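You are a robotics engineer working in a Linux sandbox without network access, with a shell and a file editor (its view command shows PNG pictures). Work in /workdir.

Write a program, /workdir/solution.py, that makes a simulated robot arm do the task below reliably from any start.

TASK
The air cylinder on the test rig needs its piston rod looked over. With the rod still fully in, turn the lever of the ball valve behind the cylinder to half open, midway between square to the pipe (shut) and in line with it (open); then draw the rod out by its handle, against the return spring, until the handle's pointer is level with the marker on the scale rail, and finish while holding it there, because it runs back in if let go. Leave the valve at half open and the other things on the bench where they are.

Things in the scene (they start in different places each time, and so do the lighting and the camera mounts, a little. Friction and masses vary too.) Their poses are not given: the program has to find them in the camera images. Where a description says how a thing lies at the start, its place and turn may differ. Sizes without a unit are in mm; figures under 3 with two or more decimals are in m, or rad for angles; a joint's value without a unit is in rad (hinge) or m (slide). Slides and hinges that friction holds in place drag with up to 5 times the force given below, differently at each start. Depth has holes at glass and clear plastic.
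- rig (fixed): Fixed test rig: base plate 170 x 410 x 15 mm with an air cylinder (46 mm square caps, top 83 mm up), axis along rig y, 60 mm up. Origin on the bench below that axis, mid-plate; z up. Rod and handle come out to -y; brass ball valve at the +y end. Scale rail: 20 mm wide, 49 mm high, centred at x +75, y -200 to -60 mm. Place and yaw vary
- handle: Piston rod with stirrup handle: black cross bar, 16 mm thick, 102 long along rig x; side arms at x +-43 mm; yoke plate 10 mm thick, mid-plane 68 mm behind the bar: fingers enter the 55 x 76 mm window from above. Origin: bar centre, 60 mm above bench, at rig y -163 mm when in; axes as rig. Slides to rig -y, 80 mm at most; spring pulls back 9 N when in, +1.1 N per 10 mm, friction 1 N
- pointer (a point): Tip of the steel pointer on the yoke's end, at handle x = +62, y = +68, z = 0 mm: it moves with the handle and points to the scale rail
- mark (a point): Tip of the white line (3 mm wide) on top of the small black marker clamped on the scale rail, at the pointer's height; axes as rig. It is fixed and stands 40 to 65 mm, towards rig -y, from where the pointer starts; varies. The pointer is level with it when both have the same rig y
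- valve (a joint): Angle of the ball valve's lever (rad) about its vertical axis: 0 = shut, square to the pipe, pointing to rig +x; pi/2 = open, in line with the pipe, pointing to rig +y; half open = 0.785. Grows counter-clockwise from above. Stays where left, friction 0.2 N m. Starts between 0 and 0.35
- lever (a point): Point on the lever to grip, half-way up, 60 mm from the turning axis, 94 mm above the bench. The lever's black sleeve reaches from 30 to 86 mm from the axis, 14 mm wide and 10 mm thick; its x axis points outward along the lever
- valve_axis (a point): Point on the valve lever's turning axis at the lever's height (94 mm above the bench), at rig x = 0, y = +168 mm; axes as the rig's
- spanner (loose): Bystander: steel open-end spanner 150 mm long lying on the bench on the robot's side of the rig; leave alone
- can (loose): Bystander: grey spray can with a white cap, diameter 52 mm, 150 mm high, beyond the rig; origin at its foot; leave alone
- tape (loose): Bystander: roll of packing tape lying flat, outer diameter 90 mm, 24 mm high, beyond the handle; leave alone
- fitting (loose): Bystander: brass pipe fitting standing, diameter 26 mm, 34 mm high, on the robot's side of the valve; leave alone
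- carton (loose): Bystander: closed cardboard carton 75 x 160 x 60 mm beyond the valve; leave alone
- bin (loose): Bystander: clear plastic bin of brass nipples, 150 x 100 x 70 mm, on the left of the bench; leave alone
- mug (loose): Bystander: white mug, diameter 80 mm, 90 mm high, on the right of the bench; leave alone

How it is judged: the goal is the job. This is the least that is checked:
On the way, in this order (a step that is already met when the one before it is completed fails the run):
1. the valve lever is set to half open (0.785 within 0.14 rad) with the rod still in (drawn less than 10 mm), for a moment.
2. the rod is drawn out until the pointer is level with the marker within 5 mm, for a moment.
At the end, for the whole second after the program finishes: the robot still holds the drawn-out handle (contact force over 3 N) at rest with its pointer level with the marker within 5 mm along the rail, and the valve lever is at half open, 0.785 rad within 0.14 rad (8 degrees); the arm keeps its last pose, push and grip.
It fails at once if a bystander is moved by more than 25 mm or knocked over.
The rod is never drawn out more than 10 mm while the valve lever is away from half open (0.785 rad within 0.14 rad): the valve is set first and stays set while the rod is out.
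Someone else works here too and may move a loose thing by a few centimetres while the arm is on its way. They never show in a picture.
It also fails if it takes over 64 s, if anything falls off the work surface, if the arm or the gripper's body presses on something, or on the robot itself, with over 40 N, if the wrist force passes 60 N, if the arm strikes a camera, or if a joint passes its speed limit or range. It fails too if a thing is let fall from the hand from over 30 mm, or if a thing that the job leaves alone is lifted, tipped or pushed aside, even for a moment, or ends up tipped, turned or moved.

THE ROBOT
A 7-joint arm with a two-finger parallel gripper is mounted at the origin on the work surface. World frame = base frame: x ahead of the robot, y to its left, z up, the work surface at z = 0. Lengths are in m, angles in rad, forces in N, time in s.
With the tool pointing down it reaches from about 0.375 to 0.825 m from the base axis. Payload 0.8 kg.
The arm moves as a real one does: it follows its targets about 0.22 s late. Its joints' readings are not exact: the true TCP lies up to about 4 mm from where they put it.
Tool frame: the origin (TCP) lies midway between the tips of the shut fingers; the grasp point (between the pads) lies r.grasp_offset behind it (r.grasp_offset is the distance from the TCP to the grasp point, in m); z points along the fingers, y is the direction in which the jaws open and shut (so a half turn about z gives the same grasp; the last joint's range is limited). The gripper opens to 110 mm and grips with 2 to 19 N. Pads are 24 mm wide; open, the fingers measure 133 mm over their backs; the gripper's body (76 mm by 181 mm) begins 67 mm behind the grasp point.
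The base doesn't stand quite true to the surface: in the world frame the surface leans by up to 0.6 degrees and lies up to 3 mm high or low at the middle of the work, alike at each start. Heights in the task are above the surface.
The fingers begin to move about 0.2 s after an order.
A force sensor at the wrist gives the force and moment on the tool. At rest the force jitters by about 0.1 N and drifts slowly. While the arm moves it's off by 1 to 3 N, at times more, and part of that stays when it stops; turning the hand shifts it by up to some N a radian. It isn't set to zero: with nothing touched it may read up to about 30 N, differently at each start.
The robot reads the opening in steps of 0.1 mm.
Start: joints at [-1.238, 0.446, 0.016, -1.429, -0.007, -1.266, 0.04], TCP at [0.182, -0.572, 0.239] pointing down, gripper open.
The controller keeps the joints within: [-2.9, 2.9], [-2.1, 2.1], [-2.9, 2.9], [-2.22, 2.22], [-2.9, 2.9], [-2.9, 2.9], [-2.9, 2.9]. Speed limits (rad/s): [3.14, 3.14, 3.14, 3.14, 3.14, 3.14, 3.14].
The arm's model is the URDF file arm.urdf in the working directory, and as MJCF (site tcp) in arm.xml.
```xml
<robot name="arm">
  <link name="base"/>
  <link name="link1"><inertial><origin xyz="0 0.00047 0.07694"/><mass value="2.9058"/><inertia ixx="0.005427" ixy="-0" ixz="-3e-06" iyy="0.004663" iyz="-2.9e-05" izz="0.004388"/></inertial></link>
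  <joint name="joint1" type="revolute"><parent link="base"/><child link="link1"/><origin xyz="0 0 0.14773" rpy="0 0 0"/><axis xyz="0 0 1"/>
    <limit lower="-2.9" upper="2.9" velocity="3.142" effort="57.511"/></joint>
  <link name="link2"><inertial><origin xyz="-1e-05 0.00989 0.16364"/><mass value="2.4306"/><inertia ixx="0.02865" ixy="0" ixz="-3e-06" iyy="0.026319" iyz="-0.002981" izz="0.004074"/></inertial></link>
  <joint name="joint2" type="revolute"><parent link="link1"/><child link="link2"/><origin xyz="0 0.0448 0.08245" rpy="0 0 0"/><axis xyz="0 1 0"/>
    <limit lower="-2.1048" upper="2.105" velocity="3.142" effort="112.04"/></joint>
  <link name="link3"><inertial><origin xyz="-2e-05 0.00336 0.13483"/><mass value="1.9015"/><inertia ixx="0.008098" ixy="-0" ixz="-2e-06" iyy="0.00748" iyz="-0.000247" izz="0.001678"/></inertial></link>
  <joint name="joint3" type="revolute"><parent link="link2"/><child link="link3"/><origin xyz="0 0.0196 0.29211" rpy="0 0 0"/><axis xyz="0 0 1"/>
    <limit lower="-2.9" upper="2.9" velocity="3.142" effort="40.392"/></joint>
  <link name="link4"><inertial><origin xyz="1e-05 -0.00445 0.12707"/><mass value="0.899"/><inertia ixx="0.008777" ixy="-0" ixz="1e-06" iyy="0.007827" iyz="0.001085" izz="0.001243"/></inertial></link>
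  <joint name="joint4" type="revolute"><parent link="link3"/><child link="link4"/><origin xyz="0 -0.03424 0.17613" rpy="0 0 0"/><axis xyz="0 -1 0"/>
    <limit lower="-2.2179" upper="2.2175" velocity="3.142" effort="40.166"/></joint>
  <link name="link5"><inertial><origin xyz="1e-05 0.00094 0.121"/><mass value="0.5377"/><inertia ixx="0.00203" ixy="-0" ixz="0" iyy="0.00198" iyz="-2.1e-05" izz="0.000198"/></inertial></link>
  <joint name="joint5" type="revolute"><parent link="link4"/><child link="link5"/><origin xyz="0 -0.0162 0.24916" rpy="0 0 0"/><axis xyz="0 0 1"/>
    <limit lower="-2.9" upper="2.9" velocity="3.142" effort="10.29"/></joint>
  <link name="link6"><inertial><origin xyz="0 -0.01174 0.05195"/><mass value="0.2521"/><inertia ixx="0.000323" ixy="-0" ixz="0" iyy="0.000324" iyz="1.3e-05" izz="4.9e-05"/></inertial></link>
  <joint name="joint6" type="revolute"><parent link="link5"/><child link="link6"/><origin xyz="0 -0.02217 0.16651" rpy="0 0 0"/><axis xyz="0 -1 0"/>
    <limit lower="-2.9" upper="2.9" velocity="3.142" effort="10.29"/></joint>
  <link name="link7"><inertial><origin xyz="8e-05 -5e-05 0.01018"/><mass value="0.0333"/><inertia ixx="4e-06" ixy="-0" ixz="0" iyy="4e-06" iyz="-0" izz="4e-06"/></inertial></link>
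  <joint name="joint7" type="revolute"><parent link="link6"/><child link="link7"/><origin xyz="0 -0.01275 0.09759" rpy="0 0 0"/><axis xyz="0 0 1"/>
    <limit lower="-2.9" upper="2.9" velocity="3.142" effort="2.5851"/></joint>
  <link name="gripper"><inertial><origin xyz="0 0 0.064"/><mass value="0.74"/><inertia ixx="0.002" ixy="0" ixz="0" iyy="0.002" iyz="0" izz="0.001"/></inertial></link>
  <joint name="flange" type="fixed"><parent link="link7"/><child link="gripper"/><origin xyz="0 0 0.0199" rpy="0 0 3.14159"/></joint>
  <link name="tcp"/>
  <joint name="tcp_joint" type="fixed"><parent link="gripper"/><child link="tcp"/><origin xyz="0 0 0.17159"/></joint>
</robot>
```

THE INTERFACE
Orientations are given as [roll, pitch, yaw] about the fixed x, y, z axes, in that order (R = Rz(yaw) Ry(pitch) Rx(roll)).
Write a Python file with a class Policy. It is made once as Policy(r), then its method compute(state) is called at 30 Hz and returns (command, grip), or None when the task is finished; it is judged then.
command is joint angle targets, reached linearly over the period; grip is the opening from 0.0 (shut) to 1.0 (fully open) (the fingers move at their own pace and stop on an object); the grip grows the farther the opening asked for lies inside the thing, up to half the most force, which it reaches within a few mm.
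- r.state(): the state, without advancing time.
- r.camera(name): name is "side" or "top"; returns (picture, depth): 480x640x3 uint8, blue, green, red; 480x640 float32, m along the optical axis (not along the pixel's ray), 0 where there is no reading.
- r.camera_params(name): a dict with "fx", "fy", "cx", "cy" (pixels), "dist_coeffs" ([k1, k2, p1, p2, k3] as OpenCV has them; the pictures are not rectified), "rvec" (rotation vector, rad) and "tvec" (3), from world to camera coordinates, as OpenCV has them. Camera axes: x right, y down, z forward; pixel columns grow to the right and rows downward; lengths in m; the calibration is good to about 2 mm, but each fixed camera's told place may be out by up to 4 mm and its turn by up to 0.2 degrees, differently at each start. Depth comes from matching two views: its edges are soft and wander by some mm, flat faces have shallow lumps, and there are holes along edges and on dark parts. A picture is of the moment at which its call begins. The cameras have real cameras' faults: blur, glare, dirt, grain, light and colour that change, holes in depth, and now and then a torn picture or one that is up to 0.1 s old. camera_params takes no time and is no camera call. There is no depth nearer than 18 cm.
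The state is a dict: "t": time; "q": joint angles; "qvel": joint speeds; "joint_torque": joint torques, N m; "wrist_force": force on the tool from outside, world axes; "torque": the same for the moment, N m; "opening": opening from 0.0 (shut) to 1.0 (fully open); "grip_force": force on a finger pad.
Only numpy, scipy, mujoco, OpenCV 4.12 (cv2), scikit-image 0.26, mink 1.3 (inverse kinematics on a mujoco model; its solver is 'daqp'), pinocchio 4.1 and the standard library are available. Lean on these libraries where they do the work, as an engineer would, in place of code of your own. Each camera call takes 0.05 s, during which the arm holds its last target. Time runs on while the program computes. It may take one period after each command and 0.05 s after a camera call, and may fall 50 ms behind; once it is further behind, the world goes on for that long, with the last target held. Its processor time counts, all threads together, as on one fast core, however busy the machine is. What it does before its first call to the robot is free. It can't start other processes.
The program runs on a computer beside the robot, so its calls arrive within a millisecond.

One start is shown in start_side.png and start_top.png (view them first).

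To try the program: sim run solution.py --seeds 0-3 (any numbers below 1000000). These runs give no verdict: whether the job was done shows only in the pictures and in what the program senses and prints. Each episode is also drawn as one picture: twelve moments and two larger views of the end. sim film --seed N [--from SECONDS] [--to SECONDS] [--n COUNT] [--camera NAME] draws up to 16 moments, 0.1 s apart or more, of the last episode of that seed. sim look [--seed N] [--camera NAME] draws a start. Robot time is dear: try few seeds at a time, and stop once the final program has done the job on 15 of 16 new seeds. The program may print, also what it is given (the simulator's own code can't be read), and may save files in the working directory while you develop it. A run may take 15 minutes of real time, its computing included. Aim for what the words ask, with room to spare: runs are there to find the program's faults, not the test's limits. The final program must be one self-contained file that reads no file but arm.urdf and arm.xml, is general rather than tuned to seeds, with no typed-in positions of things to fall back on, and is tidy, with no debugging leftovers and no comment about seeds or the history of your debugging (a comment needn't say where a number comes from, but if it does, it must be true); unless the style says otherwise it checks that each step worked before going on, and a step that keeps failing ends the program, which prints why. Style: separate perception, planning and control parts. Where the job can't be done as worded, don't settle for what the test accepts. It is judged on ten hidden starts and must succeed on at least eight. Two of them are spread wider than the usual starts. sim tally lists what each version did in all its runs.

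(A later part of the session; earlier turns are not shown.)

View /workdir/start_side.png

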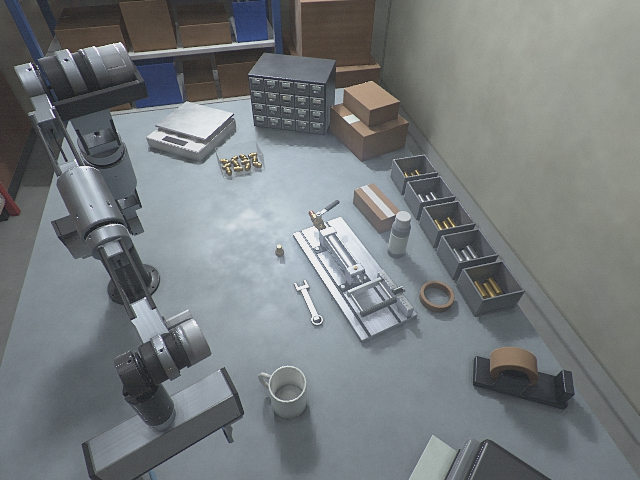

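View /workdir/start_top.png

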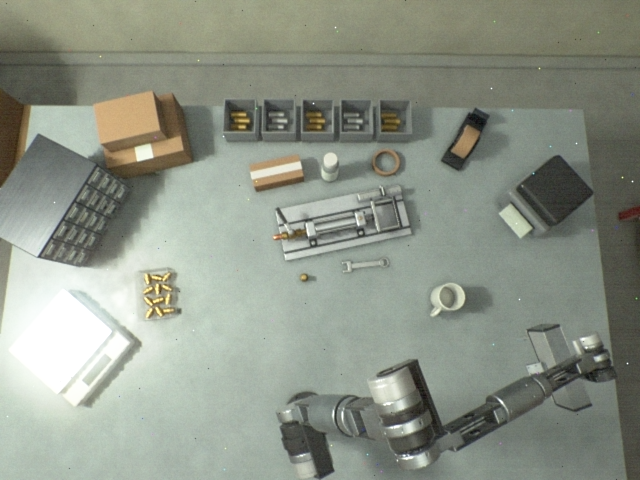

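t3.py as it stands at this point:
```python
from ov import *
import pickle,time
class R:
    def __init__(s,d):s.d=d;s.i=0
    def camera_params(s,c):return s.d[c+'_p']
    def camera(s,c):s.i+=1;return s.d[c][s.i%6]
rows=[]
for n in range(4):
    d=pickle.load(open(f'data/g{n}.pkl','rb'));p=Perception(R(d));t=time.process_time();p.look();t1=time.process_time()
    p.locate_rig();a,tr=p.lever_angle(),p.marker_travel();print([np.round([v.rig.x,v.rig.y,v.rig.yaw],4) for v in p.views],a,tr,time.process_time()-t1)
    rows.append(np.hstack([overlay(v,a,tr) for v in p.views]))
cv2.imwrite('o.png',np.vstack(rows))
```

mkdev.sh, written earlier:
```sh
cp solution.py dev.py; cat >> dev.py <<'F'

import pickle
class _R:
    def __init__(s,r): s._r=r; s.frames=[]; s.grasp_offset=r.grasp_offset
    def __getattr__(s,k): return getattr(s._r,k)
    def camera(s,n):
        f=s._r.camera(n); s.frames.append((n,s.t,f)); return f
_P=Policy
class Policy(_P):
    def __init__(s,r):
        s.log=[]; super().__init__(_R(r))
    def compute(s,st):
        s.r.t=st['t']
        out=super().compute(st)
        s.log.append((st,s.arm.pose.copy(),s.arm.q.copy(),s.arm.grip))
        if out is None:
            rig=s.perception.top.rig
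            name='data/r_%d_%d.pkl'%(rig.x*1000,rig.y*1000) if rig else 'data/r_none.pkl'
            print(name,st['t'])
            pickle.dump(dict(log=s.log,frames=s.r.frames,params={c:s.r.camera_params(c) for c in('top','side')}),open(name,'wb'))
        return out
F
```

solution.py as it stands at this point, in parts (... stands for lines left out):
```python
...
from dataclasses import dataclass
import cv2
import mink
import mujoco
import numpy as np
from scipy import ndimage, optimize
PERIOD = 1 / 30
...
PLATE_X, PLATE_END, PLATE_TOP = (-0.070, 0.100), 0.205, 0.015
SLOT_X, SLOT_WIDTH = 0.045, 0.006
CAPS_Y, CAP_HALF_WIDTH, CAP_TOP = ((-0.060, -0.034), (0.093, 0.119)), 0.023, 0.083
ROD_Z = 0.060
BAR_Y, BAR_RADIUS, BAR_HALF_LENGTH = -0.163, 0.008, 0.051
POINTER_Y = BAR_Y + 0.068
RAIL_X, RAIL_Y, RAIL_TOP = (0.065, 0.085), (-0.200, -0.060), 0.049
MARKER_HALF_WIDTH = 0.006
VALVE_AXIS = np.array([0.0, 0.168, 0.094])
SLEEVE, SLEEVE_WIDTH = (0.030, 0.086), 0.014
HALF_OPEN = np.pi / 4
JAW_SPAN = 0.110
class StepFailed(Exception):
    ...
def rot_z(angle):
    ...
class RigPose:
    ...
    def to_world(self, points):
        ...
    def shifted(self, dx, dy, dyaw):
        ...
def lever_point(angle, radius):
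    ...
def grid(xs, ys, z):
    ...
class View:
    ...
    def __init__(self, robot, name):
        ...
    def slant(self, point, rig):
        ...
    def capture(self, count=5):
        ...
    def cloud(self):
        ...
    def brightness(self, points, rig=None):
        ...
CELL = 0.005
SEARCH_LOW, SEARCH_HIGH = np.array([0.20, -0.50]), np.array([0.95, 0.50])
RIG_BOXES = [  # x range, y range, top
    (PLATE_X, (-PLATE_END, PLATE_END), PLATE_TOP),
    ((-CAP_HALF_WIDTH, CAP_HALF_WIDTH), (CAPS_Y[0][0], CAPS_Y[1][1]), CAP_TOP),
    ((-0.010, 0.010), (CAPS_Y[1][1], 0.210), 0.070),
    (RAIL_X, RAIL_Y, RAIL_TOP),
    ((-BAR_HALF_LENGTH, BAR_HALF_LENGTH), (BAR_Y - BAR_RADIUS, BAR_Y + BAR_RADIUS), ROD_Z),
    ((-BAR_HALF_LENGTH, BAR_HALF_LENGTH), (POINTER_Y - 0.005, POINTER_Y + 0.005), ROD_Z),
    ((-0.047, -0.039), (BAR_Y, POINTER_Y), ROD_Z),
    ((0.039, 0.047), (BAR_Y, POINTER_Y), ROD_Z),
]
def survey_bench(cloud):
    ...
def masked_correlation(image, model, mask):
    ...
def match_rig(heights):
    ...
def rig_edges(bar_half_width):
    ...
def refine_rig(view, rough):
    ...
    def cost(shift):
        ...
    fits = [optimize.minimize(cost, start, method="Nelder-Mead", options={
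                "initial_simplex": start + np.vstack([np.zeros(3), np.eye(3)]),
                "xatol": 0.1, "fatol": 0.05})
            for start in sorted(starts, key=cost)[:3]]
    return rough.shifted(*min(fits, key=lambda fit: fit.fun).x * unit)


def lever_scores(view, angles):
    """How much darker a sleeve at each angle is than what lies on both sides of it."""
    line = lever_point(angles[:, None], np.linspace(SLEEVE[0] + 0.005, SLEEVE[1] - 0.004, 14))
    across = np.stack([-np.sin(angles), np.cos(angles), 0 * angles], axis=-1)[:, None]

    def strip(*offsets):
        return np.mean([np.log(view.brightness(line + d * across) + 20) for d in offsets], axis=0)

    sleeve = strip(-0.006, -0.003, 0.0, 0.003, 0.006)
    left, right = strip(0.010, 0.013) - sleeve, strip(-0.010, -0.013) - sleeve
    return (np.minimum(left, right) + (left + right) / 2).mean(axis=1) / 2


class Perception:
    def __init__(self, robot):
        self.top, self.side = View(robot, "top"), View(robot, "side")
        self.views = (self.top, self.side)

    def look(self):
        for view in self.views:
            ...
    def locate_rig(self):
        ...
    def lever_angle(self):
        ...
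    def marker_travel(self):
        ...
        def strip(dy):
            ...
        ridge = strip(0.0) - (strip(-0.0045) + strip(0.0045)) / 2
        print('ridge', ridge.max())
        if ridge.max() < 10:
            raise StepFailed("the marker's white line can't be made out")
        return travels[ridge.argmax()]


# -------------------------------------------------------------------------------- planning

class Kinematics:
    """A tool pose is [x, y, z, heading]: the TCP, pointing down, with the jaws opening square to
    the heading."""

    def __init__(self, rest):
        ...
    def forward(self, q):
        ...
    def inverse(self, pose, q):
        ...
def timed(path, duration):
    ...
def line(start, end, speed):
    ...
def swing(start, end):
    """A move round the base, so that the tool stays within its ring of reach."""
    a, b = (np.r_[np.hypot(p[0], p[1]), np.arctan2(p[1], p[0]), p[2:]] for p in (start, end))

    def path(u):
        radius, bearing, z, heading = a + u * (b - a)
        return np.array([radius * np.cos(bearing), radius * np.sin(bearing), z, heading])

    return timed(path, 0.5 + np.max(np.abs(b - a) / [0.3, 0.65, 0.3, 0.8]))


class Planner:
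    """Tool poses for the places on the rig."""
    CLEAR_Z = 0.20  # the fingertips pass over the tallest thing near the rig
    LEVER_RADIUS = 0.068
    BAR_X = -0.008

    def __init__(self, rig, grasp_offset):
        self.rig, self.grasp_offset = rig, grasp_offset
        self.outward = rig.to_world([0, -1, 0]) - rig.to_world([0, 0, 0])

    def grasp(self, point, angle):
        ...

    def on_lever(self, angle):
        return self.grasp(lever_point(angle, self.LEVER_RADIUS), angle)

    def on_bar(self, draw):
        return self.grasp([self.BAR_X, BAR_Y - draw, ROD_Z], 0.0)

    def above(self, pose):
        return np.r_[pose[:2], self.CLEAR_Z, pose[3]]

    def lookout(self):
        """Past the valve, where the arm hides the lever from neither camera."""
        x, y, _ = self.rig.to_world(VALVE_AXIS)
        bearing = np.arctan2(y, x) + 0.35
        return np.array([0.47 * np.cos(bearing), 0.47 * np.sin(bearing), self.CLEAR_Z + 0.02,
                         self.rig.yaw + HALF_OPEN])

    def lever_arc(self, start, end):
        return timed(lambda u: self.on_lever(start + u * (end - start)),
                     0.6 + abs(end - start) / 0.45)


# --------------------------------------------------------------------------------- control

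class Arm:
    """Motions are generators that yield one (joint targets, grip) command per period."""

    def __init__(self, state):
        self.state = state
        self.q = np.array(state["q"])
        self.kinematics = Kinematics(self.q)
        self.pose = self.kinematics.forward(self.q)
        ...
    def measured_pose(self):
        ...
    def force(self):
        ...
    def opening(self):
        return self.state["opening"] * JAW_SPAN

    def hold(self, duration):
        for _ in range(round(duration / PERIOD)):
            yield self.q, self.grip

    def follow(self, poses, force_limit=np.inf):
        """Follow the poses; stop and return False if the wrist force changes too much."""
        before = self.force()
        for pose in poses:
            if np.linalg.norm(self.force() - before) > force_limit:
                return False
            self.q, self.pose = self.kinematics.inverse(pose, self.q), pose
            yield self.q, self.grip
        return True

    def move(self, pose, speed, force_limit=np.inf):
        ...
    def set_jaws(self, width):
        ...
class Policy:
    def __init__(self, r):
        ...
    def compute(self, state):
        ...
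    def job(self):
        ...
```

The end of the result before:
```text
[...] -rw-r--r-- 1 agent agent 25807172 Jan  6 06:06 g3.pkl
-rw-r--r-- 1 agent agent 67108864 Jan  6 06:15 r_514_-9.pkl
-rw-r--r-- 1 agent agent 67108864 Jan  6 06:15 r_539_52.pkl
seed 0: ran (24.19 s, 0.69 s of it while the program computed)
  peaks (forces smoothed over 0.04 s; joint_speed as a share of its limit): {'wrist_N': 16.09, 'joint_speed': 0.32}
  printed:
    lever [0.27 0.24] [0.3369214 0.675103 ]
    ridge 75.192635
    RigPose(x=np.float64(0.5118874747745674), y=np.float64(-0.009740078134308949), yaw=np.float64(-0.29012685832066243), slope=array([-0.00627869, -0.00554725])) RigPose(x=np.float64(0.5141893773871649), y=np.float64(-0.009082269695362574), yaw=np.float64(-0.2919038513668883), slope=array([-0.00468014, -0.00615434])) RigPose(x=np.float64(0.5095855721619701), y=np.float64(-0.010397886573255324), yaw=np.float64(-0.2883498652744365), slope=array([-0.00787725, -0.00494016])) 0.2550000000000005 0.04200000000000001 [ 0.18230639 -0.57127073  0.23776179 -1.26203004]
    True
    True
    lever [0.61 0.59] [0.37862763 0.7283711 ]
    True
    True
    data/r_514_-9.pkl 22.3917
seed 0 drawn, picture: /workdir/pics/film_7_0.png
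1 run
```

```bash
cd /workdir; cat > tr.py <<'E'
from solution import *
import pickle,sys
np.set_printoptions(precision=1,suppress=True,linewidth=200,floatmode='fixed')
d=pickle.load(open(sys.argv[1],'rb'));L=d['log'];k=Kinematics(L[0][0]['q']);yaw=float(sys.argv[2]);R=rot_z(yaw)
f0=L[0][0]['wrist_force']
for st,p,q,g in L[::5]:
    if not float(sys.argv[3])<st['t']<float(sys.argv[4]):continue
    m=k.forward(st['q']);print('%.2f'%st['t'],p[:3]@R*1e3,(m-p)[:3]@R*1e3,'%.3f %.3f'%(p[3]-yaw,m[3]-p[3]),'F',(st['wrist_force']-f0)@R,'op %.1f gf %.1f'%(st['opening']*110,st['grip_force']))
rows=[]
for c in('top','side'):
    ts=sorted({t for n,t,f in d['frames']})[-2:]
    rows.append(np.hstack([cv2.resize(np.median([f[0] for n,t,f in d['frames'] if n==c and t==T],0).astype(np.uint8)[(60 if c=='top' else 150):,130:290][:140],None,fx=5,fy=5,interpolation=cv2.INTER_CUBIC) for T in ts]))
cv2.imwrite('o.png',np.vstack(rows))
E
python3 tr.py data/r_514_-9.pkl -.29 4 30
```

View /workdir/o.png

```text
4.03 [559.5 322.8 200.0] [ 1.3 -4.4  0.5] 0.255 -0.006 F [-6.7 -4.5 -0.1] op 46.0 gf 0.0
4.19 [559.5 322.8 200.0] [ 0.3 -1.3  0.1] 0.255 -0.002 F [-6.1 -5.4 -0.1] op 46.0 gf 0.0
4.36 [559.5 322.8 199.8] [ 0.2 -0.7  0.2] 0.255 -0.001 F [-6.0 -5.1 -0.4] op 46.0 gf 0.0
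4.53 [559.5 322.8 196.8] [ 0.2 -0.3  3.1] 0.255 -0.001 F [-6.1 -5.0 -0.2] op 46.0 gf 0.0
4.69 [559.5 322.8 188.3] [ 1.1  0.5 10.8] 0.255 -0.000 F [-6.4 -5.7  0.0] op 46.0 gf 0.0
4.86 [559.5 322.8 173.9] [ 2.6  1.6 20.6] 0.255 -0.000 F [-5.8 -5.6 -0.1] op 46.0 gf 0.0
5.03 [559.5 322.8 155.0] [ 1.2  0.7 25.9] 0.255 0.000 F [-5.9 -5.3 -0.2] op 46.0 gf 0.0
5.19 [559.5 322.8 134.1] [ 0.5  0.3 29.3] 0.255 0.000 F [-6.2 -6.7 -0.1] op 46.0 gf 0.0
5.36 [559.5 322.8 114.1] [ 0.2  0.2 29.1] 0.255 0.000 F [-6.3 -5.1  0.6] op 46.0 gf 0.0
5.53 [559.5 322.8  97.7] [ 0.0  0.1 25.2] 0.255 0.000 F [-6.1 -5.7  0.7] op 46.0 gf 0.0
5.69 [559.5 322.8  86.8] [-0.1  0.1 18.4] 0.255 0.000 F [-6.0 -5.3  0.7] op 46.0 gf 0.0
5.86 [559.5 322.8  81.8] [-0.1  0.0 10.2] 0.255 0.000 F [-5.9 -5.3 -0.1] op 46.0 gf 0.0
6.03 [559.5 322.8  80.9] [-0.1  0.1  3.6] 0.255 0.000 F [-6.2 -4.9  0.2] op 46.0 gf 0.0
6.19 [559.5 322.8  80.9] [-0.0  0.1  0.9] 0.255 0.000 F [-6.2 -5.3 -0.4] op 46.0 gf 0.0
6.36 [559.5 322.8  80.9] [0.0 0.2 0.4] 0.255 0.000 F [-6.0 -5.1 -0.3] op 46.0 gf 0.0
6.53 [559.5 322.8  80.9] [0.0 0.1 0.2] 0.255 0.000 F [-6.2 -5.2 -0.3] op 46.0 gf 0.0
6.69 [559.5 322.8  80.9] [-0.0  0.1  0.1] 0.255 0.000 F [-6.1 -5.1 -0.0] op 44.4 gf 0.0
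6.86 [559.5 322.8  80.9] [-0.0  0.1  0.0] 0.255 0.000 F [-6.4 -5.2 -0.2] op 23.7 gf 0.0
7.03 [559.5 322.8  80.9] [-0.4  1.5 -0.0] 0.255 0.001 F [-6.0 -2.6 -0.2] op 13.9 gf 9.5
7.19 [559.5 323.1  80.9] [-0.4  1.3 -0.0] 0.259 -0.003 F [-5.9 -2.8  0.2] op 13.9 gf 9.5
7.36 [559.1 324.6  80.9] [ 0.1 -0.2  0.0] 0.281 -0.025 F [-5.7 -2.8 -0.1] op 13.9 gf 9.5
7.53 [558.1 327.7  80.9] [ 1.1 -3.4 -0.0] 0.330 -0.060 F [-4.7 -1.8  1.6] op 14.1 gf 9.6
7.69 [556.3 332.4  80.8] [ 2.7 -8.0 -0.1] 0.403 -0.096 F [-2.5 -4.3  3.3] op 14.8 gf 10.0
7.86 [553.7 337.8  80.8] [  4.8 -13.6  -0.2] 0.492 -0.127 F [-2.3 -9.2  4.8] op 16.0 gf 10.4
8.03 [550.4 343.3  80.8] [  7.3 -17.9  -0.2] 0.585 -0.144 F [ -2.3 -11.8   3.8] op 17.1 gf 10.8
8.19 [547.1 347.9  80.8] [  8.8 -17.6  -0.1] 0.669 -0.138 F [  0.6 -11.0   2.4] op 17.4 gf 10.6
8.36 [544.3 351.2  80.8] [  9.4 -15.7  -0.1] 0.733 -0.116 F [  2.8 -12.4   0.7] op 17.6 gf 10.5
8.53 [542.5 353.1  80.7] [  8.8 -13.1  -0.1] 0.771 -0.082 F [  2.8 -10.6  -0.3] op 17.4 gf 10.3
8.69 [541.9 353.7  80.7] [  7.7 -10.7  -0.1] 0.784 -0.046 F [  2.5 -11.7   0.0] op 17.4 gf 10.2
8.86 [541.8 353.8  80.7] [ 6.8 -9.2 -0.1] 0.785 -0.021 F [  2.0 -11.9  -0.3] op 17.4 gf 10.1
9.03 [541.8 353.8  80.7] [ 6.5 -8.8 -0.1] 0.785 -0.013 F [  1.9 -12.2   0.4] op 17.4 gf 10.1
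9.19 [541.8 353.8  80.7] [ 6.4 -8.7 -0.1] 0.785 -0.011 F [  1.7 -12.4   0.3] op 17.4 gf 10.1
9.36 [541.8 353.8  80.7] [ 6.4 -8.7 -0.1] 0.785 -0.011 F [  1.6 -12.0   0.2] op 17.4 gf 10.1
9.53 [541.8 353.8  80.7] [ 6.4 -8.7 -0.1] 0.785 -0.011 F [  1.9 -12.2   0.2] op 17.4 gf 10.1
9.69 [541.8 353.8  80.7] [ 2.2 -4.4 -0.9] 0.785 -0.002 F [-5.7 -9.0 -0.1] op 35.1 gf 0.0
9.86 [541.8 353.8  80.7] [-0.1 -1.3 -1.3] 0.785 0.002 F [-6.4 -9.2 -0.1] op 45.6 gf 0.0
10.03 [541.8 353.8  80.8] [-0.5 -0.3 -1.5] 0.785 0.002 F [-6.1 -9.0 -0.4] op 46.0 gf 0.0
10.19 [541.8 353.8  86.6] [-0.6  0.1 -7.2] 0.785 0.001 F [-6.0 -8.6  0.2] op 46.0 gf 0.0
10.36 [541.8 353.8 107.6] [ -1.4  -0.3 -25.0] 0.785 0.001 F [-5.7 -9.5 -0.3] op 46.0 gf 0.0
10.53 [541.8 353.8 140.4] [ -3.4  -1.6 -44.2] 0.785 0.001 F [-6.1 -9.4 -0.2] op 46.0 gf 0.0
10.69 [541.8 353.8 173.1] [ -1.5  -0.4 -47.7] 0.785 0.000 F [-4.8 -9.0  1.0] op 46.0 gf 0.0
10.86 [541.8 353.8 194.2] [ -1.1  -0.1 -36.5] 0.785 -0.000 F [-6.4 -9.8 -0.3] op 46.0 gf 0.0
11.03 [541.8 353.8 200.0] [ -0.7   0.1 -16.3] 0.785 -0.001 F [-5.7 -9.5  0.7] op 46.0 gf 0.0
11.19 [537.6 355.0 200.3] [ 3.9 -0.9 -4.2] 0.785 -0.000 F [-6.7 -8.7 -0.3] op 46.0 gf 0.0
11.36 [505.2 363.6 202.8] [35.4 -8.9 -2.7] 0.785 -0.000 F [-6.0 -9.5 -0.6] op 46.0 gf 0.0
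11.53 [441.6 374.7 207.7] [ 79.5 -13.8  -4.1] 0.785 -0.002 F [-5.4 -9.6 -1.3] op 46.0 gf 0.0
11.69 [368.9 377.9 213.4] [102.3  -6.0  -5.5] 0.785 -0.002 F [ -5.4 -10.6   1.3] op 46.0 gf 0.0
11.86 [314.6 373.5 217.9] [88.8  6.1 -3.8] 0.785 -0.001 F [ -7.2 -10.3   0.6] op 46.0 gf 0.0
12.03 [292.2 369.8 219.9] [49.6  8.8 -0.5] 0.785 0.002 F [-6.3 -9.6 -0.7] op 46.0 gf 0.0
12.19 [290.5 369.4 220.0] [15.1  4.6  2.0] 0.785 0.003 F [-6.5 -9.4 -0.0] op 46.0 gf 0.0
12.36 [290.5 369.4 220.0] [3.4 1.8 1.1] 0.785 0.002 F [-6.0 -8.4 -0.4] op 46.0 gf 0.0
12.53 [290.5 369.4 220.0] [0.9 0.7 0.1] 0.785 0.000 F [-6.0 -8.5 -0.2] op 46.0 gf 0.0
13.19 [292.5 368.0 219.9] [-2.2  1.7  0.1] 0.781 0.005 F [-5.6 -8.5 -0.1] op 46.0 gf 0.0
13.36 [303.9 359.3 219.3] [-13.5  10.3   0.7] 0.756 0.030 F [-6.0 -8.3 -0.1] op 46.0 gf 0.0
13.53 [328.3 338.7 217.8] [-30.7  25.5   2.1] 0.700 0.069 F [-7.1 -7.9 -0.3] op 46.0 gf 0.0
13.69 [363.6 303.4 215.6] [-46.5  44.9   4.3] 0.614 0.112 F [-6.6 -7.3 -0.1] op 46.0 gf 0.0
13.86 [403.0 253.0 212.8] [-55.6  66.6   5.6] 0.503 0.150 F [-7.7 -7.6 -0.1] op 46.0 gf 0.0
14.03 [438.6 191.0 209.7] [-54.2  85.4   5.6] 0.380 0.174 F [-7.9 -8.1  0.2] op 46.0 gf 0.0
14.19 [464.4 124.8 206.6] [-43.4  95.2   5.1] 0.258 0.179 F [-6.7 -6.1 -0.4] op 46.0 gf 0.0
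14.36 [478.8  63.9 203.9] [-28.6  92.3   4.0] 0.152 0.164 F [-6.1 -6.2 -0.2] op 46.0 gf 0.0
14.53 [484.5  16.5 201.8] [-15.7  76.8   2.5] 0.071 0.132 F [-5.5 -4.3  0.8] op 46.0 gf 0.0
14.69 [485.6 -12.6 200.6] [-7.5 52.9  1.3] 0.022 0.089 F [-5.6 -4.8 -0.1] op 46.0 gf 0.0
14.86 [485.6 -24.2 200.1] [-4.5 27.4  0.2] 0.002 0.045 F [-6.4 -5.0 -1.0] op 46.0 gf 0.0
15.03 [485.5 -25.5 200.0] [-3.0  9.0 -0.2] -0.000 0.014 F [-5.9 -4.4 -0.4] op 46.0 gf 0.0
15.19 [485.5 -25.5 200.0] [-1.2  2.6 -0.1] -0.000 0.003 F [-5.4 -3.3  0.2] op 46.0 gf 0.0
15.36 [485.5 -25.5 200.0] [-0.4  1.3 -0.1] -0.000 0.002 F [-5.4 -3.8 -0.2] op 46.0 gf 0.0
15.53 [485.5 -25.5 198.4] [-0.1  0.6  1.5] -0.000 0.001 F [-5.8 -3.8 -0.3] op 46.0 gf 0.0
15.69 [485.5 -25.5 193.0] [0.5 0.2 6.4] -0.000 0.000 F [-5.4 -3.6 -0.4] op 46.0 gf 0.0
15.86 [485.5 -25.5 182.6] [ 3.1  0.0 14.8] -0.000 0.000 F [-5.4 -3.4 -0.0] op 46.0 gf 0.0
16.02 [485.5 -25.5 167.3] [ 2.3 -0.0 21.2] -0.000 0.000 F [-5.1 -4.2  0.3] op 46.0 gf 0.0
16.19 [485.5 -25.5 148.2] [ 1.0 -0.0 26.0] -0.000 0.000 F [-4.7 -3.5 -0.3] op 46.0 gf 0.0
16.36 [485.5 -25.5 127.0] [ 0.5 -0.1 29.6] -0.000 0.001 F [-4.8 -4.2 -0.1] op 46.0 gf 0.0
16.52 [485.5 -25.5 105.6] [ 0.2 -0.1 30.7] -0.000 0.001 F [-5.9 -3.0  0.4] op 46.0 gf 0.0
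16.69 [485.5 -25.5  85.9] [ 0.1 -0.2 29.1] -0.000 0.001 F [-6.8 -3.2 -0.0] op 46.0 gf 0.0
16.86 [485.5 -25.5  69.8] [ 0.0 -0.2 24.9] -0.000 0.000 F [-4.9 -3.8  0.3] op 46.0 gf 0.0
17.02 [485.5 -25.5  58.4] [-0.0 -0.2 18.8] -0.000 -0.000 F [-5.9 -3.5  0.9] op 46.0 gf 0.0
17.19 [485.5 -25.5  52.0] [-0.1 -0.2 11.8] -0.000 -0.000 F [-5.3 -3.7 -0.2] op 46.0 gf 0.0
17.36 [485.5 -25.5  49.8] [-0.1 -0.3  5.5] -0.000 -0.000 F [-5.7 -4.2 -0.3] op 46.0 gf 0.0
17.52 [485.5 -25.5  49.7] [-0.0 -0.3  1.6] -0.000 -0.000 F [-5.8 -3.6 -0.6] op 46.0 gf 0.0
17.69 [485.5 -25.5  49.7] [ 0.1 -0.3  0.4] -0.000 -0.001 F [-5.8 -3.8 -0.6] op 46.0 gf 0.0
17.86 [485.5 -25.5  49.7] [ 0.1 -0.3  0.2] -0.000 -0.001 F [-5.8 -3.5 -0.6] op 46.0 gf 0.0
18.02 [485.5 -25.5  49.7] [ 0.0 -0.3  0.1] -0.000 -0.001 F [-5.6 -3.6 -0.1] op 46.0 gf 0.0
18.19 [485.5 -25.5  49.7] [ 0.0 -0.3  0.0] -0.000 -0.001 F [-5.8 -3.8 -0.2] op 37.2 gf 0.0
18.36 [485.5 -25.5  49.7] [ 0.0  0.6 -0.0] -0.000 -0.000 F [-6.7  0.2  1.5] op 15.8 gf 8.8
19.02 [485.5 -25.5  49.7] [-0.0  0.6 -0.0] -0.000 -0.000 F [-6.2  0.3  0.8] op 15.8 gf 9.5
19.19 [485.5 -25.9  49.7] [-0.0  0.9 -0.0] -0.000 -0.000 F [-6.3  0.5  0.9] op 15.8 gf 9.5
19.36 [485.5 -27.0  49.7] [-0.0  2.1 -0.0] -0.000 -0.000 F [-6.6  0.4  0.6] op 15.8 gf 9.5
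19.52 [485.5 -29.3  49.7] [-0.0  4.3 -0.0] -0.000 0.001 F [-6.0  0.3  0.9] op 15.8 gf 9.5
19.69 [485.5 -32.7  49.7] [ 0.0  7.7 -0.1] -0.000 0.003 F [-6.4  6.1  2.6] op 15.8 gf 9.5
19.86 [485.5 -37.1  49.8] [ 0.0 10.5 -0.1] -0.000 0.005 F [-6.4  6.7  4.2] op 15.8 gf 9.5
20.02 [485.5 -42.2  49.8] [ 0.0 12.4 -0.1] -0.000 0.006 F [-4.5  7.6  4.5] op 15.8 gf 9.5
20.19 [485.5 -47.6  49.8] [ 0.0 13.7 -0.1] -0.000 0.007 F [-2.5  8.2  5.5] op 15.8 gf 9.5
20.36 [485.5 -53.0  49.9] [ 0.1 14.4 -0.2] -0.000 0.007 F [-3.5  8.4  6.2] op 15.8 gf 9.5
20.52 [485.5 -57.8  49.9] [ 0.1 14.3 -0.2] -0.000 0.008 F [-3.1  8.9  7.1] op 15.8 gf 9.5
20.69 [485.5 -61.9  50.0] [ 0.1 13.7 -0.1] -0.000 0.008 F [-2.9  9.9  7.3] op 15.8 gf 9.5
20.86 [485.5 -64.8  50.0] [ 0.1 12.5 -0.1] -0.000 0.009 F [-3.4  9.7  8.0] op 15.8 gf 9.5
21.02 [485.5 -66.6  50.0] [ 0.1 11.1 -0.1] -0.000 0.009 F [-4.0 10.4  8.0] op 15.8 gf 9.5
21.19 [485.5 -67.4  50.0] [ 0.1  9.6 -0.1] -0.000 0.009 F [-3.4 10.2  8.5] op 15.8 gf 9.5
21.36 [485.5 -67.5  50.0] [ 0.1  8.5 -0.1] -0.000 0.009 F [-3.8 10.4  8.5] op 15.8 gf 9.5
21.52 [485.5 -67.5  50.0] [ 0.1  8.0 -0.1] -0.000 0.009 F [-3.9 10.7  8.2] op 15.8 gf 9.5
21.69 [485.5 -67.5  50.0] [ 0.1  7.9 -0.1] -0.000 0.009 F [-3.8 10.5  8.3] op 15.8 gf 9.5
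21.86 [485.5 -67.5  50.0] [ 0.1  7.9 -0.1] -0.000 0.009 F [-3.7 10.2  8.1] op 15.8 gf 9.5
22.02 [485.5 -67.5  50.0] [ 0.1  7.9 -0.1] -0.000 0.009 F [-3.6 10.5  8.2] op 15.8 gf 9.5
22.19 [485.5 -67.5  50.0] [ 0.1  7.9 -0.1] -0.000 0.009 F [-3.7 10.6  8.2] op 15.8 gf 9.5
22.36 [485.5 -67.5  50.0] [ 0.1  7.9 -0.1] -0.000 0.009 F [-3.9 10.6  8.3] op 15.8 gf 9.5
```

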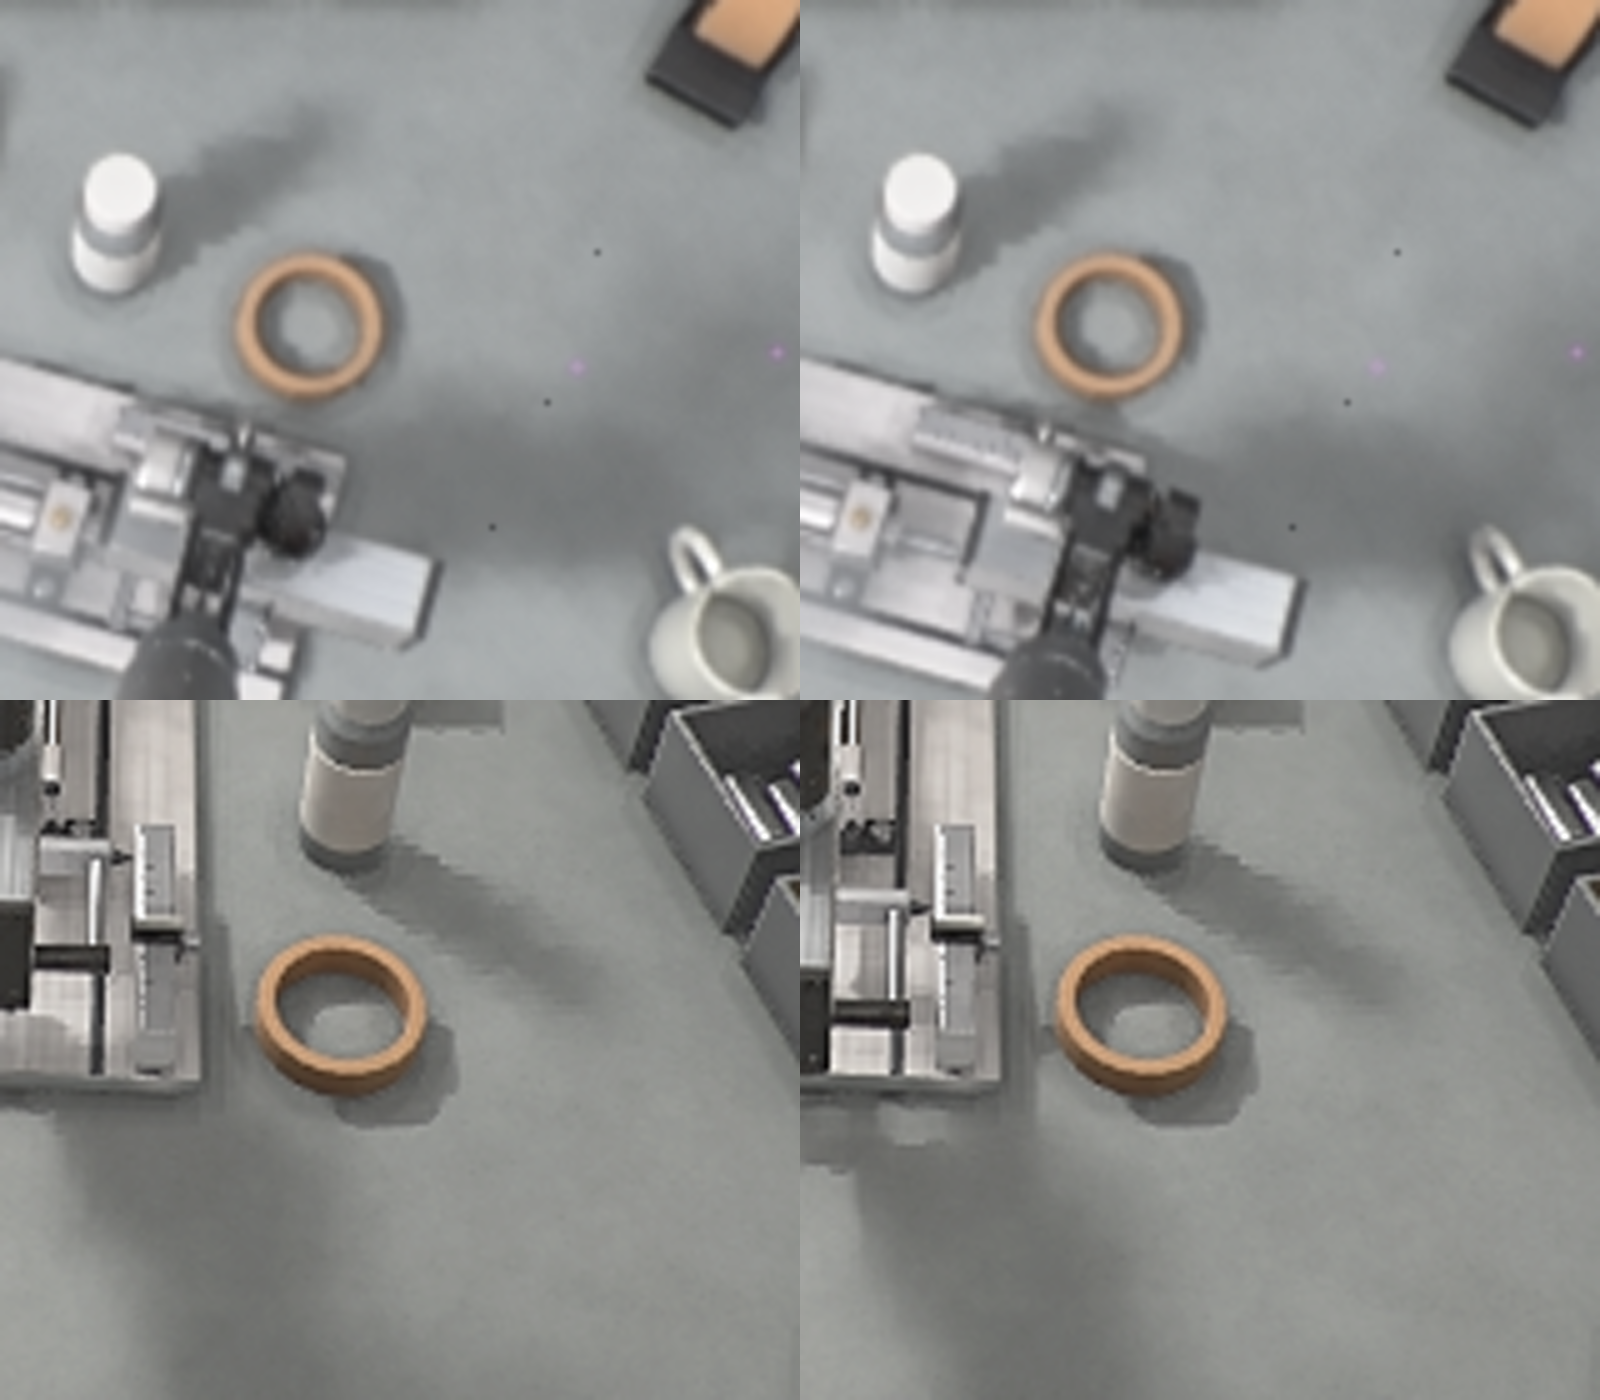

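```bash
cd /workdir; python3 - <<'E'
s=open('solution.py').read()
def rep(a,b):
    global s
    assert s.count(a)==1,a
    s=s.replace(a,b)
i=s.index("class Perception:");j=s.index("# -------------------------------------------------------------------------------- planning")
s=s[:i]+'''def marker_line_scores(view, travels):
    """From above the marker is a white line between two dark rims."""
    line = grid(np.linspace(RAIL_X[0] + 0.002, RAIL_X[1], 10), POINTER_Y - travels, ROD_Z)
    white, *rims = (log_brightness(view, line + [0, dy, 0]).mean(axis=0)
                    for dy in (0.0, -0.0045, 0.0045))
    return white - np.mean(rims, axis=0)


def marker_face_scores(view, travels):
    """From the side the marker is a dark face that stands on the rail."""
    foot = grid(np.linspace(RAIL_X[0] + 0.003, RAIL_X[1] - 0.003, 10),
                POINTER_Y - travels - MARKER_HALF_WIDTH, RAIL_TOP)
    return (log_brightness(view, foot - [0, 0.003, 0])
            - log_brightness(view, foot + [0, 0, 0.004])).mean(axis=0)


def bar_scores(view, draws, end):
    """How much darker one end (+1 or -1) of the cross bar is than what lies on both sides."""
    line = grid(end * np.linspace(0.028, BAR_HALF_LENGTH - 0.002, 10), BAR_Y - draws, ROD_Z)
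    half_width = BAR_RADIUS * view.slant([0, BAR_Y, ROD_Z], view.rig)

    def strip(dy):
        return log_brightness(view, line + [0, dy, 0]).mean(axis=0)

    behind, ahead = (strip(side * (half_width + 0.003)) - strip(side * (half_width - 0.003))
                     for side in (1, -1))
    return (np.minimum(behind, ahead) + (behind + ahead) / 2) / 2


def joint_peak(values, scores, window):
    """Each row's best value and its score, near the place where the rows together peak."""
    scores = np.asarray(scores)
    near = np.abs(values - values[scores.sum(axis=0).argmax()]) < window
    return values[near][scores[:, near].argmax(axis=1)], scores[:, near].max(axis=1)


class Perception:
    """Measurements on the pictures of the last look."""
    MIN_CONTRAST = 0.15

    def __init__(self, robot):
        self.top, self.side = View(robot, "top"), View(robot, "side")
        self.views = (self.top, self.side)

    def look(self):
        for view in self.views:
            view.capture()

    def locate_rig(self):
        """The rig's pose in the world, as the mean of what the two cameras find."""
        slopes, heights = zip(*(survey_bench(view.cloud()) for view in self.views))
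        rough = match_rig(np.mean(heights, axis=0))
        for view, slope in zip(self.views, slopes):
            view.rig = refine_rig(view, RigPose(*rough, slope))
        a, b = self.top.rig, self.side.rig
        if np.hypot(a.x - b.x, a.y - b.y) > 0.022 or abs(a.yaw - b.yaw) > 0.04:
            raise StepFailed("the cameras disagree about where the rig is")
        return RigPose((a.x + b.x) / 2, (a.y + b.y) / 2, (a.yaw + b.yaw) / 2,
                       (a.slope + b.slope) / 2)

    def lever_angle(self):
        angles = np.arange(-0.3, 1.8, 0.005)
        peaks, contrast = joint_peak(angles, [lever_scores(v, angles) for v in self.views], 0.1)
        print('lever', peaks, contrast)  # DEV
        clear = contrast > self.MIN_CONTRAST
        if not clear.any():
            raise StepFailed("the valve lever can't be made out")
        return peaks[clear].mean()

    def marker_travel(self):
        """How far the rod must come out. The white line is the finer cue, so the marker's face
        only helps to pick it out, and stands in for it under glare."""
        travels = np.arange(0.030, 0.076, 0.00025)
        peaks, contrast = joint_peak(travels, [marker_line_scores(self.top, travels),
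                                               marker_face_scores(self.side, travels) / 2], 0.005)
        print('marker', peaks, contrast)  # DEV
        clear = contrast > self.MIN_CONTRAST
        if not clear.any():
            raise StepFailed("the marker can't be made out")
        return peaks[clear][0]

    def rod_draw(self, expected):
        """How far the rod is out, from the ends of the bar that show beside the gripper in the
        side camera; None if neither shows near the expected place."""
        draws = expected + np.arange(-0.010, 0.0101, 0.00025)
        found = []
        for end in (1, -1):
            scores = bar_scores(self.side, draws, end)
            best = scores.argmax()
            print('bar', end, expected, draws[best], scores[best])  # DEV
            if scores[best] > 2 * self.MIN_CONTRAST and 0 < best < len(draws) - 1:
                found.append(draws[best])
        return np.mean(found) if found else None


'''+s[j:]
rep('''def lever_scores(''','''def log_brightness(view, points):
    """Differences of this are contrasts, much the same in light and in shadow."""
    return np.log(view.brightness(points) + 20)


def lever_scores(''')
rep("np.log(view.brightness(line + d * across) + 20) for","log_brightness(view, line + d * across) for")
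rep('''    LEVER_RADIUS = 0.068
    BAR_X = -0.008
''','''    LEVER_RADIUS = 0.066
''')
rep('''        self.outward = rig.to_world([0, -1, 0]) - rig.to_world([0, 0, 0])
''','')
rep("[self.BAR_X, BAR_Y - draw, ROD_Z]","[0.0, BAR_Y - draw, ROD_Z]")
rep('''    def above(self''','''    def direction(self, angle):
        """Level unit step of the tool pose, at this angle from rig +x."""
        return np.r_[self.rig.to_world([np.cos(angle), np.sin(angle), 0.0])
                     - self.rig.to_world([0.0, 0.0, 0.0]), 0.0]

    def above(self''')
rep('''    def lever_arc(self, start, end):
''','''    def lever_arc(self, start, end):
''')
i=s.index("    def follow(self")
s=s[:i]+'''    def follow(self, poses, force_limit=FORCE_LIMIT):
        """Follow the poses; give way and fail if the wrist force changes by over the limit."""
        before = self.force()
        for pose in poses:
            if np.linalg.norm(self.force() - before) > force_limit:
                self.q, self.pose = np.array(self.state["q"]), self.measured_pose()
                yield from self.hold(0.3)
                raise StepFailed("the tool met too much resistance")
            self.q, self.pose = self.kinematics.inverse(pose, self.q), pose
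            yield self.q, self.grip

    def move(self, pose, speed, force_limit=FORCE_LIMIT):
        yield from self.follow(line(self.pose, pose, speed), force_limit)

    def swing_to(self, pose):
        yield from self.follow(swing(self.pose, pose))
        yield from self.hold(SETTLE_TIME)

    def descend_to(self, pose):
        """Go down onto a grasp, slowly where the fingertips could land on something."""
        yield from self.move(pose + [0, 0, 0.032, 0], 0.14)
        yield from self.move(pose, 0.035, force_limit=10.0)
        yield from self.hold(SETTLE_TIME)

    def push_until(self, shortfall, direction, tolerance):
        """The arm gives under load: lead its target along direction until shortfall() is nil."""
        start = self.pose
        for _ in range(6):
            yield from self.hold(SETTLE_TIME)
            if abs(shortfall()) < tolerance:
                return
            target = self.pose + shortfall() * direction
            if np.linalg.norm(target - start) > MAX_LEAD:
                break
            yield from self.move(target, 0.03)
        raise StepFailed("the tool does not get to its goal against the load")

    def relax(self, direction):
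        """Take off the load along a direction by moving the target to where the tool is."""
        yield from self.move(self.pose + (self.measured_pose() - self.pose) @ direction * direction,
                             0.05)

    def set_jaws(self, width):
        """Order an opening and wait until the fingers have stopped."""
        self.grip = width / JAW_SPAN
        yield from self.hold(0.4)
        for _ in range(20):
            before = self.opening()
            yield from self.hold(0.1)
            if abs(self.opening() - before) < 0.0003:
                break

    def holds(self, width):
        return self.state["grip_force"] > 3.0 and -0.003 < self.opening() - width < 0.010

    def close_on(self, width, name):
        yield from self.set_jaws(0.0)
        if not self.holds(width):
            raise StepFailed(f"the fingers missed the {name}")


# ------------------------------------------------------------------------------------ task

ATTEMPTS = 3
APPROACH_OPENING = 0.046
VALVE_TOLERANCE = 0.05
DRAW_TOLERANCE = 0.002


class Policy:
    def __init__(self, r):
        self.grasp_offset = r.grasp_offset
        self.perception = Perception(r)
        self.arm = Arm(r.state())
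        self.plan = self.travel = self.lever = None
        self.lever_offset = 0.0  # the lever's angle by the arm's reckoning, less the angle seen
        self.steps = self.job()

    def compute(self, state):
        self.arm.state = state
        try:
            return next(self.steps, None)
        except StepFailed as reason:
            print(f"Stopped: {reason}")
            return None

    def job(self):
        yield from self.attempt("survey the rig", self.survey, lambda: self.arm.hold(0.5))
        self.arm.grip = APPROACH_OPENING / JAW_SPAN
        yield from self.attempt("set the valve", self.set_valve, self.let_go)
        yield from self.attempt("draw the rod", self.draw_rod, self.return_rod)

    def attempt(self, name, step, recover):
        for count in range(1, ATTEMPTS + 1):
            try:
                return (yield from step())
            except StepFailed as reason:
                print(f"Try {count} to {name}: {reason}")
            yield from recover()
        raise StepFailed(f"could not {name} in {ATTEMPTS} tries")

    def survey(self):
        yield from self.arm.hold(PERIOD)
        self.perception.look()
        self.plan = Planner(self.perception.locate_rig(), self.grasp_offset)
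        self.lever = self.perception.lever_angle()
        self.travel = self.perception.marker_travel()
        print([np.round([v.rig.x, v.rig.y, v.rig.yaw], 4) for v in self.perception.views])  # DEV

    def let_go(self):
        """Open the fingers and rise clear, unless that is done already."""
        if self.arm.pose[2] < self.plan.CLEAR_Z:
            yield from self.arm.set_jaws(APPROACH_OPENING)
            yield from self.arm.move(self.plan.above(self.arm.pose), 0.15)

    def read_lever(self):
        yield from self.arm.swing_to(self.plan.lookout())
        self.perception.look()
        self.lever = self.perception.lever_angle()

    def set_valve(self):
        arm, plan = self.arm, self.plan
        if self.lever is None:
            yield from self.read_lever()
        start, goal = self.lever + self.lever_offset, HALF_OPEN + self.lever_offset
        self.lever = None
        yield from arm.swing_to(plan.above(plan.on_lever(start)))
        yield from arm.descend_to(plan.on_lever(start))
        yield from arm.close_on(SLEEVE_WIDTH, "lever")
        yield from arm.follow(plan.lever_arc(start, goal))
        tangent = plan.direction(goal + np.pi / 2)
        yield from arm.push_until(lambda: (plan.on_lever(goal) - arm.measured_pose()) @ tangent,
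                                  tangent, tolerance=0.0012)
        yield from arm.relax(tangent)
        yield from self.let_go()
        yield from self.read_lever()
        if abs(self.lever - HALF_OPEN) > VALVE_TOLERANCE:
            self.lever_offset = np.clip(goal - self.lever, -0.2, 0.2)
            raise StepFailed(f"the lever stands at {self.lever:.2f} rad")
        print(f"Valve set: the lever stands at {self.lever:.2f} rad")

    def draw_rod(self):
        arm, plan = self.arm, self.plan
        outward = plan.direction(-np.pi / 2)
        yield from arm.swing_to(plan.above(plan.on_bar(0.0)))
        yield from arm.descend_to(plan.on_bar(0.0))
        yield from arm.close_on(2 * BAR_RADIUS, "handle")
        yield from arm.relax(outward)  # the spring seats the rod, if closing has pulled on it
        yield from arm.hold(SETTLE_TIME)
        seat, seat_opening, seat_force = arm.measured_pose(), arm.opening(), arm.force()

        def felt_draw():
            return (arm.measured_pose() - seat) @ outward - (arm.opening() - seat_opening) / 2

        yield from arm.move(arm.pose + self.travel * outward, 0.025)
        goal = self.travel
        for _ in range(ATTEMPTS):
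            yield from arm.push_until(lambda: goal - felt_draw(), outward, tolerance=0.0006)
            pull = (seat_force - arm.force()) @ outward[:3]
            print('pull', pull, arm.opening(), felt_draw(), self.travel)  # DEV
            if not arm.holds(2 * BAR_RADIUS) or pull < 5.0:
                raise StepFailed("the handle is not held against the spring")
            self.perception.side.capture()
            seen = self.perception.rod_draw(felt_draw())
            if seen is None or abs(seen - self.travel) < DRAW_TOLERANCE:
                source = "the camera can't confirm it" if seen is None else f"seen {seen * 1e3:.1f}"
                print(f"Holding the rod {felt_draw() * 1e3:.1f} mm out ({source}); "
                      f"the marker is at {self.travel * 1e3:.1f} mm")
                return
            goal += (self.travel - seen) * 0.7
        raise StepFailed("the pointer does not come level with the marker")

    def return_rod(self):
        """Let the rod run in under control before letting go of it."""
        if self.arm.pose[2] < self.plan.CLEAR_Z:
            yield from self.arm.move(np.r_[self.plan.on_bar(0.0)[:2], self.arm.pose[2:]], 0.04)
        yield from self.let_go()
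'''
rep('''class Arm:
''','''SETTLE_TIME = 0.45
FORCE_LIMIT = 35.0
MAX_LEAD = 0.035


class Arm:
''')
open('solution.py','w').write(s)
E
OMP_NUM_THREADS=1 python3 t3.py; sh mkdev.sh; sim run dev.py --seeds 0-3
```

```text
lever [0.05 0.02] [0.5225421  0.64570194]
marker [0.0555  0.05425] [0.5033307 0.7494868]
[array([0.4583, 0.0248, 0.0467]), array([0.4584, 0.0246, 0.0493])] 0.03500000000000031 0.05550000000000002 1.2787693029999998
lever [ 0.01 -0.02] [0.58792907 0.53464   ]
marker [0.04775 0.0505 ] [0.51329565 0.45534295]
[array([ 5.286e-01, -4.000e-04, -2.457e-01]), array([ 0.5266,  0.0029, -0.2466])] -0.004999999999999727 0.047750000000000015 1.0197552269999992
lever [0.27  0.245] [0.33749464 0.6807137 ]
marker [0.04225 0.042  ] [0.5050783 0.4824272]
[array([ 0.5142, -0.009 , -0.2919]), array([ 0.5096, -0.0104, -0.2882])] 0.2575000000000005 0.04225000000000001 1.2806875719999997
lever [0.115 0.115] [0.43688208 0.67627144]
marker [0.05475 0.0555 ] [0.4522257 0.3204451]
[array([0.5391, 0.0527, 0.2712]), array([0.5428, 0.0408, 0.2714])] 0.11500000000000038 0.05475000000000002 1.2885710190000008
seed 0: stopped at 0.00 s: the program stopped with an error, or used up its computing time (0.0 s)
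  peaks (forces smoothed over 0.04 s; joint_speed as a share of its limit): {'wrist_N': 0.0, 'joint_speed': 0.0}
  printed:
    Traceback (most recent call last):
      File "/workdir/dev.py", line 647, in compute
        s.r.t=st['t']
        ^^^
    AttributeError: 'Policy' object has no attribute 'r'
seed 1: stopped at 0.00 s: the program stopped with an error, or used up its computing time (0.0 s)
  peaks (forces smoothed over 0.04 s; joint_speed as a share of its limit): {'wrist_N': 0.0, 'joint_speed': 0.0}
  printed:
    Traceback (most recent call last):
      File "/workdir/dev.py", line 647, in compute
        s.r.t=st['t']
        ^^^
    AttributeError: 'Policy' object has no attribute 'r'
seed 2: stopped at 0.00 s: the program stopped with an error, or used up its computing time (0.0 s)
  peaks (forces smoothed over 0.04 s; joint_speed as a share of its limit): {'wrist_N': 0.0, 'joint_speed': 0.0}
  printed:
    Traceback (most recent call last):
      File "/workdir/dev.py", line 647, in compute
        s.r.t=st['t']
        ^^^
    AttributeError: 'Policy' object has no attribute 'r'
seed 3: stopped at 0.00 s: the program stopped with an error, or used up its computing time (0.0 s)
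  peaks (forces smoothed over 0.04 s; joint_speed as a share of its limit): {'wrist_N': 0.0, 'joint_speed': 0.0}
  printed:
    Traceback (most recent call last):
      File "/workdir/dev.py", line 647, in compute
        s.r.t=st['t']
        ^^^
    AttributeError: 'Policy' object has no attribute 'r'
4 run
```

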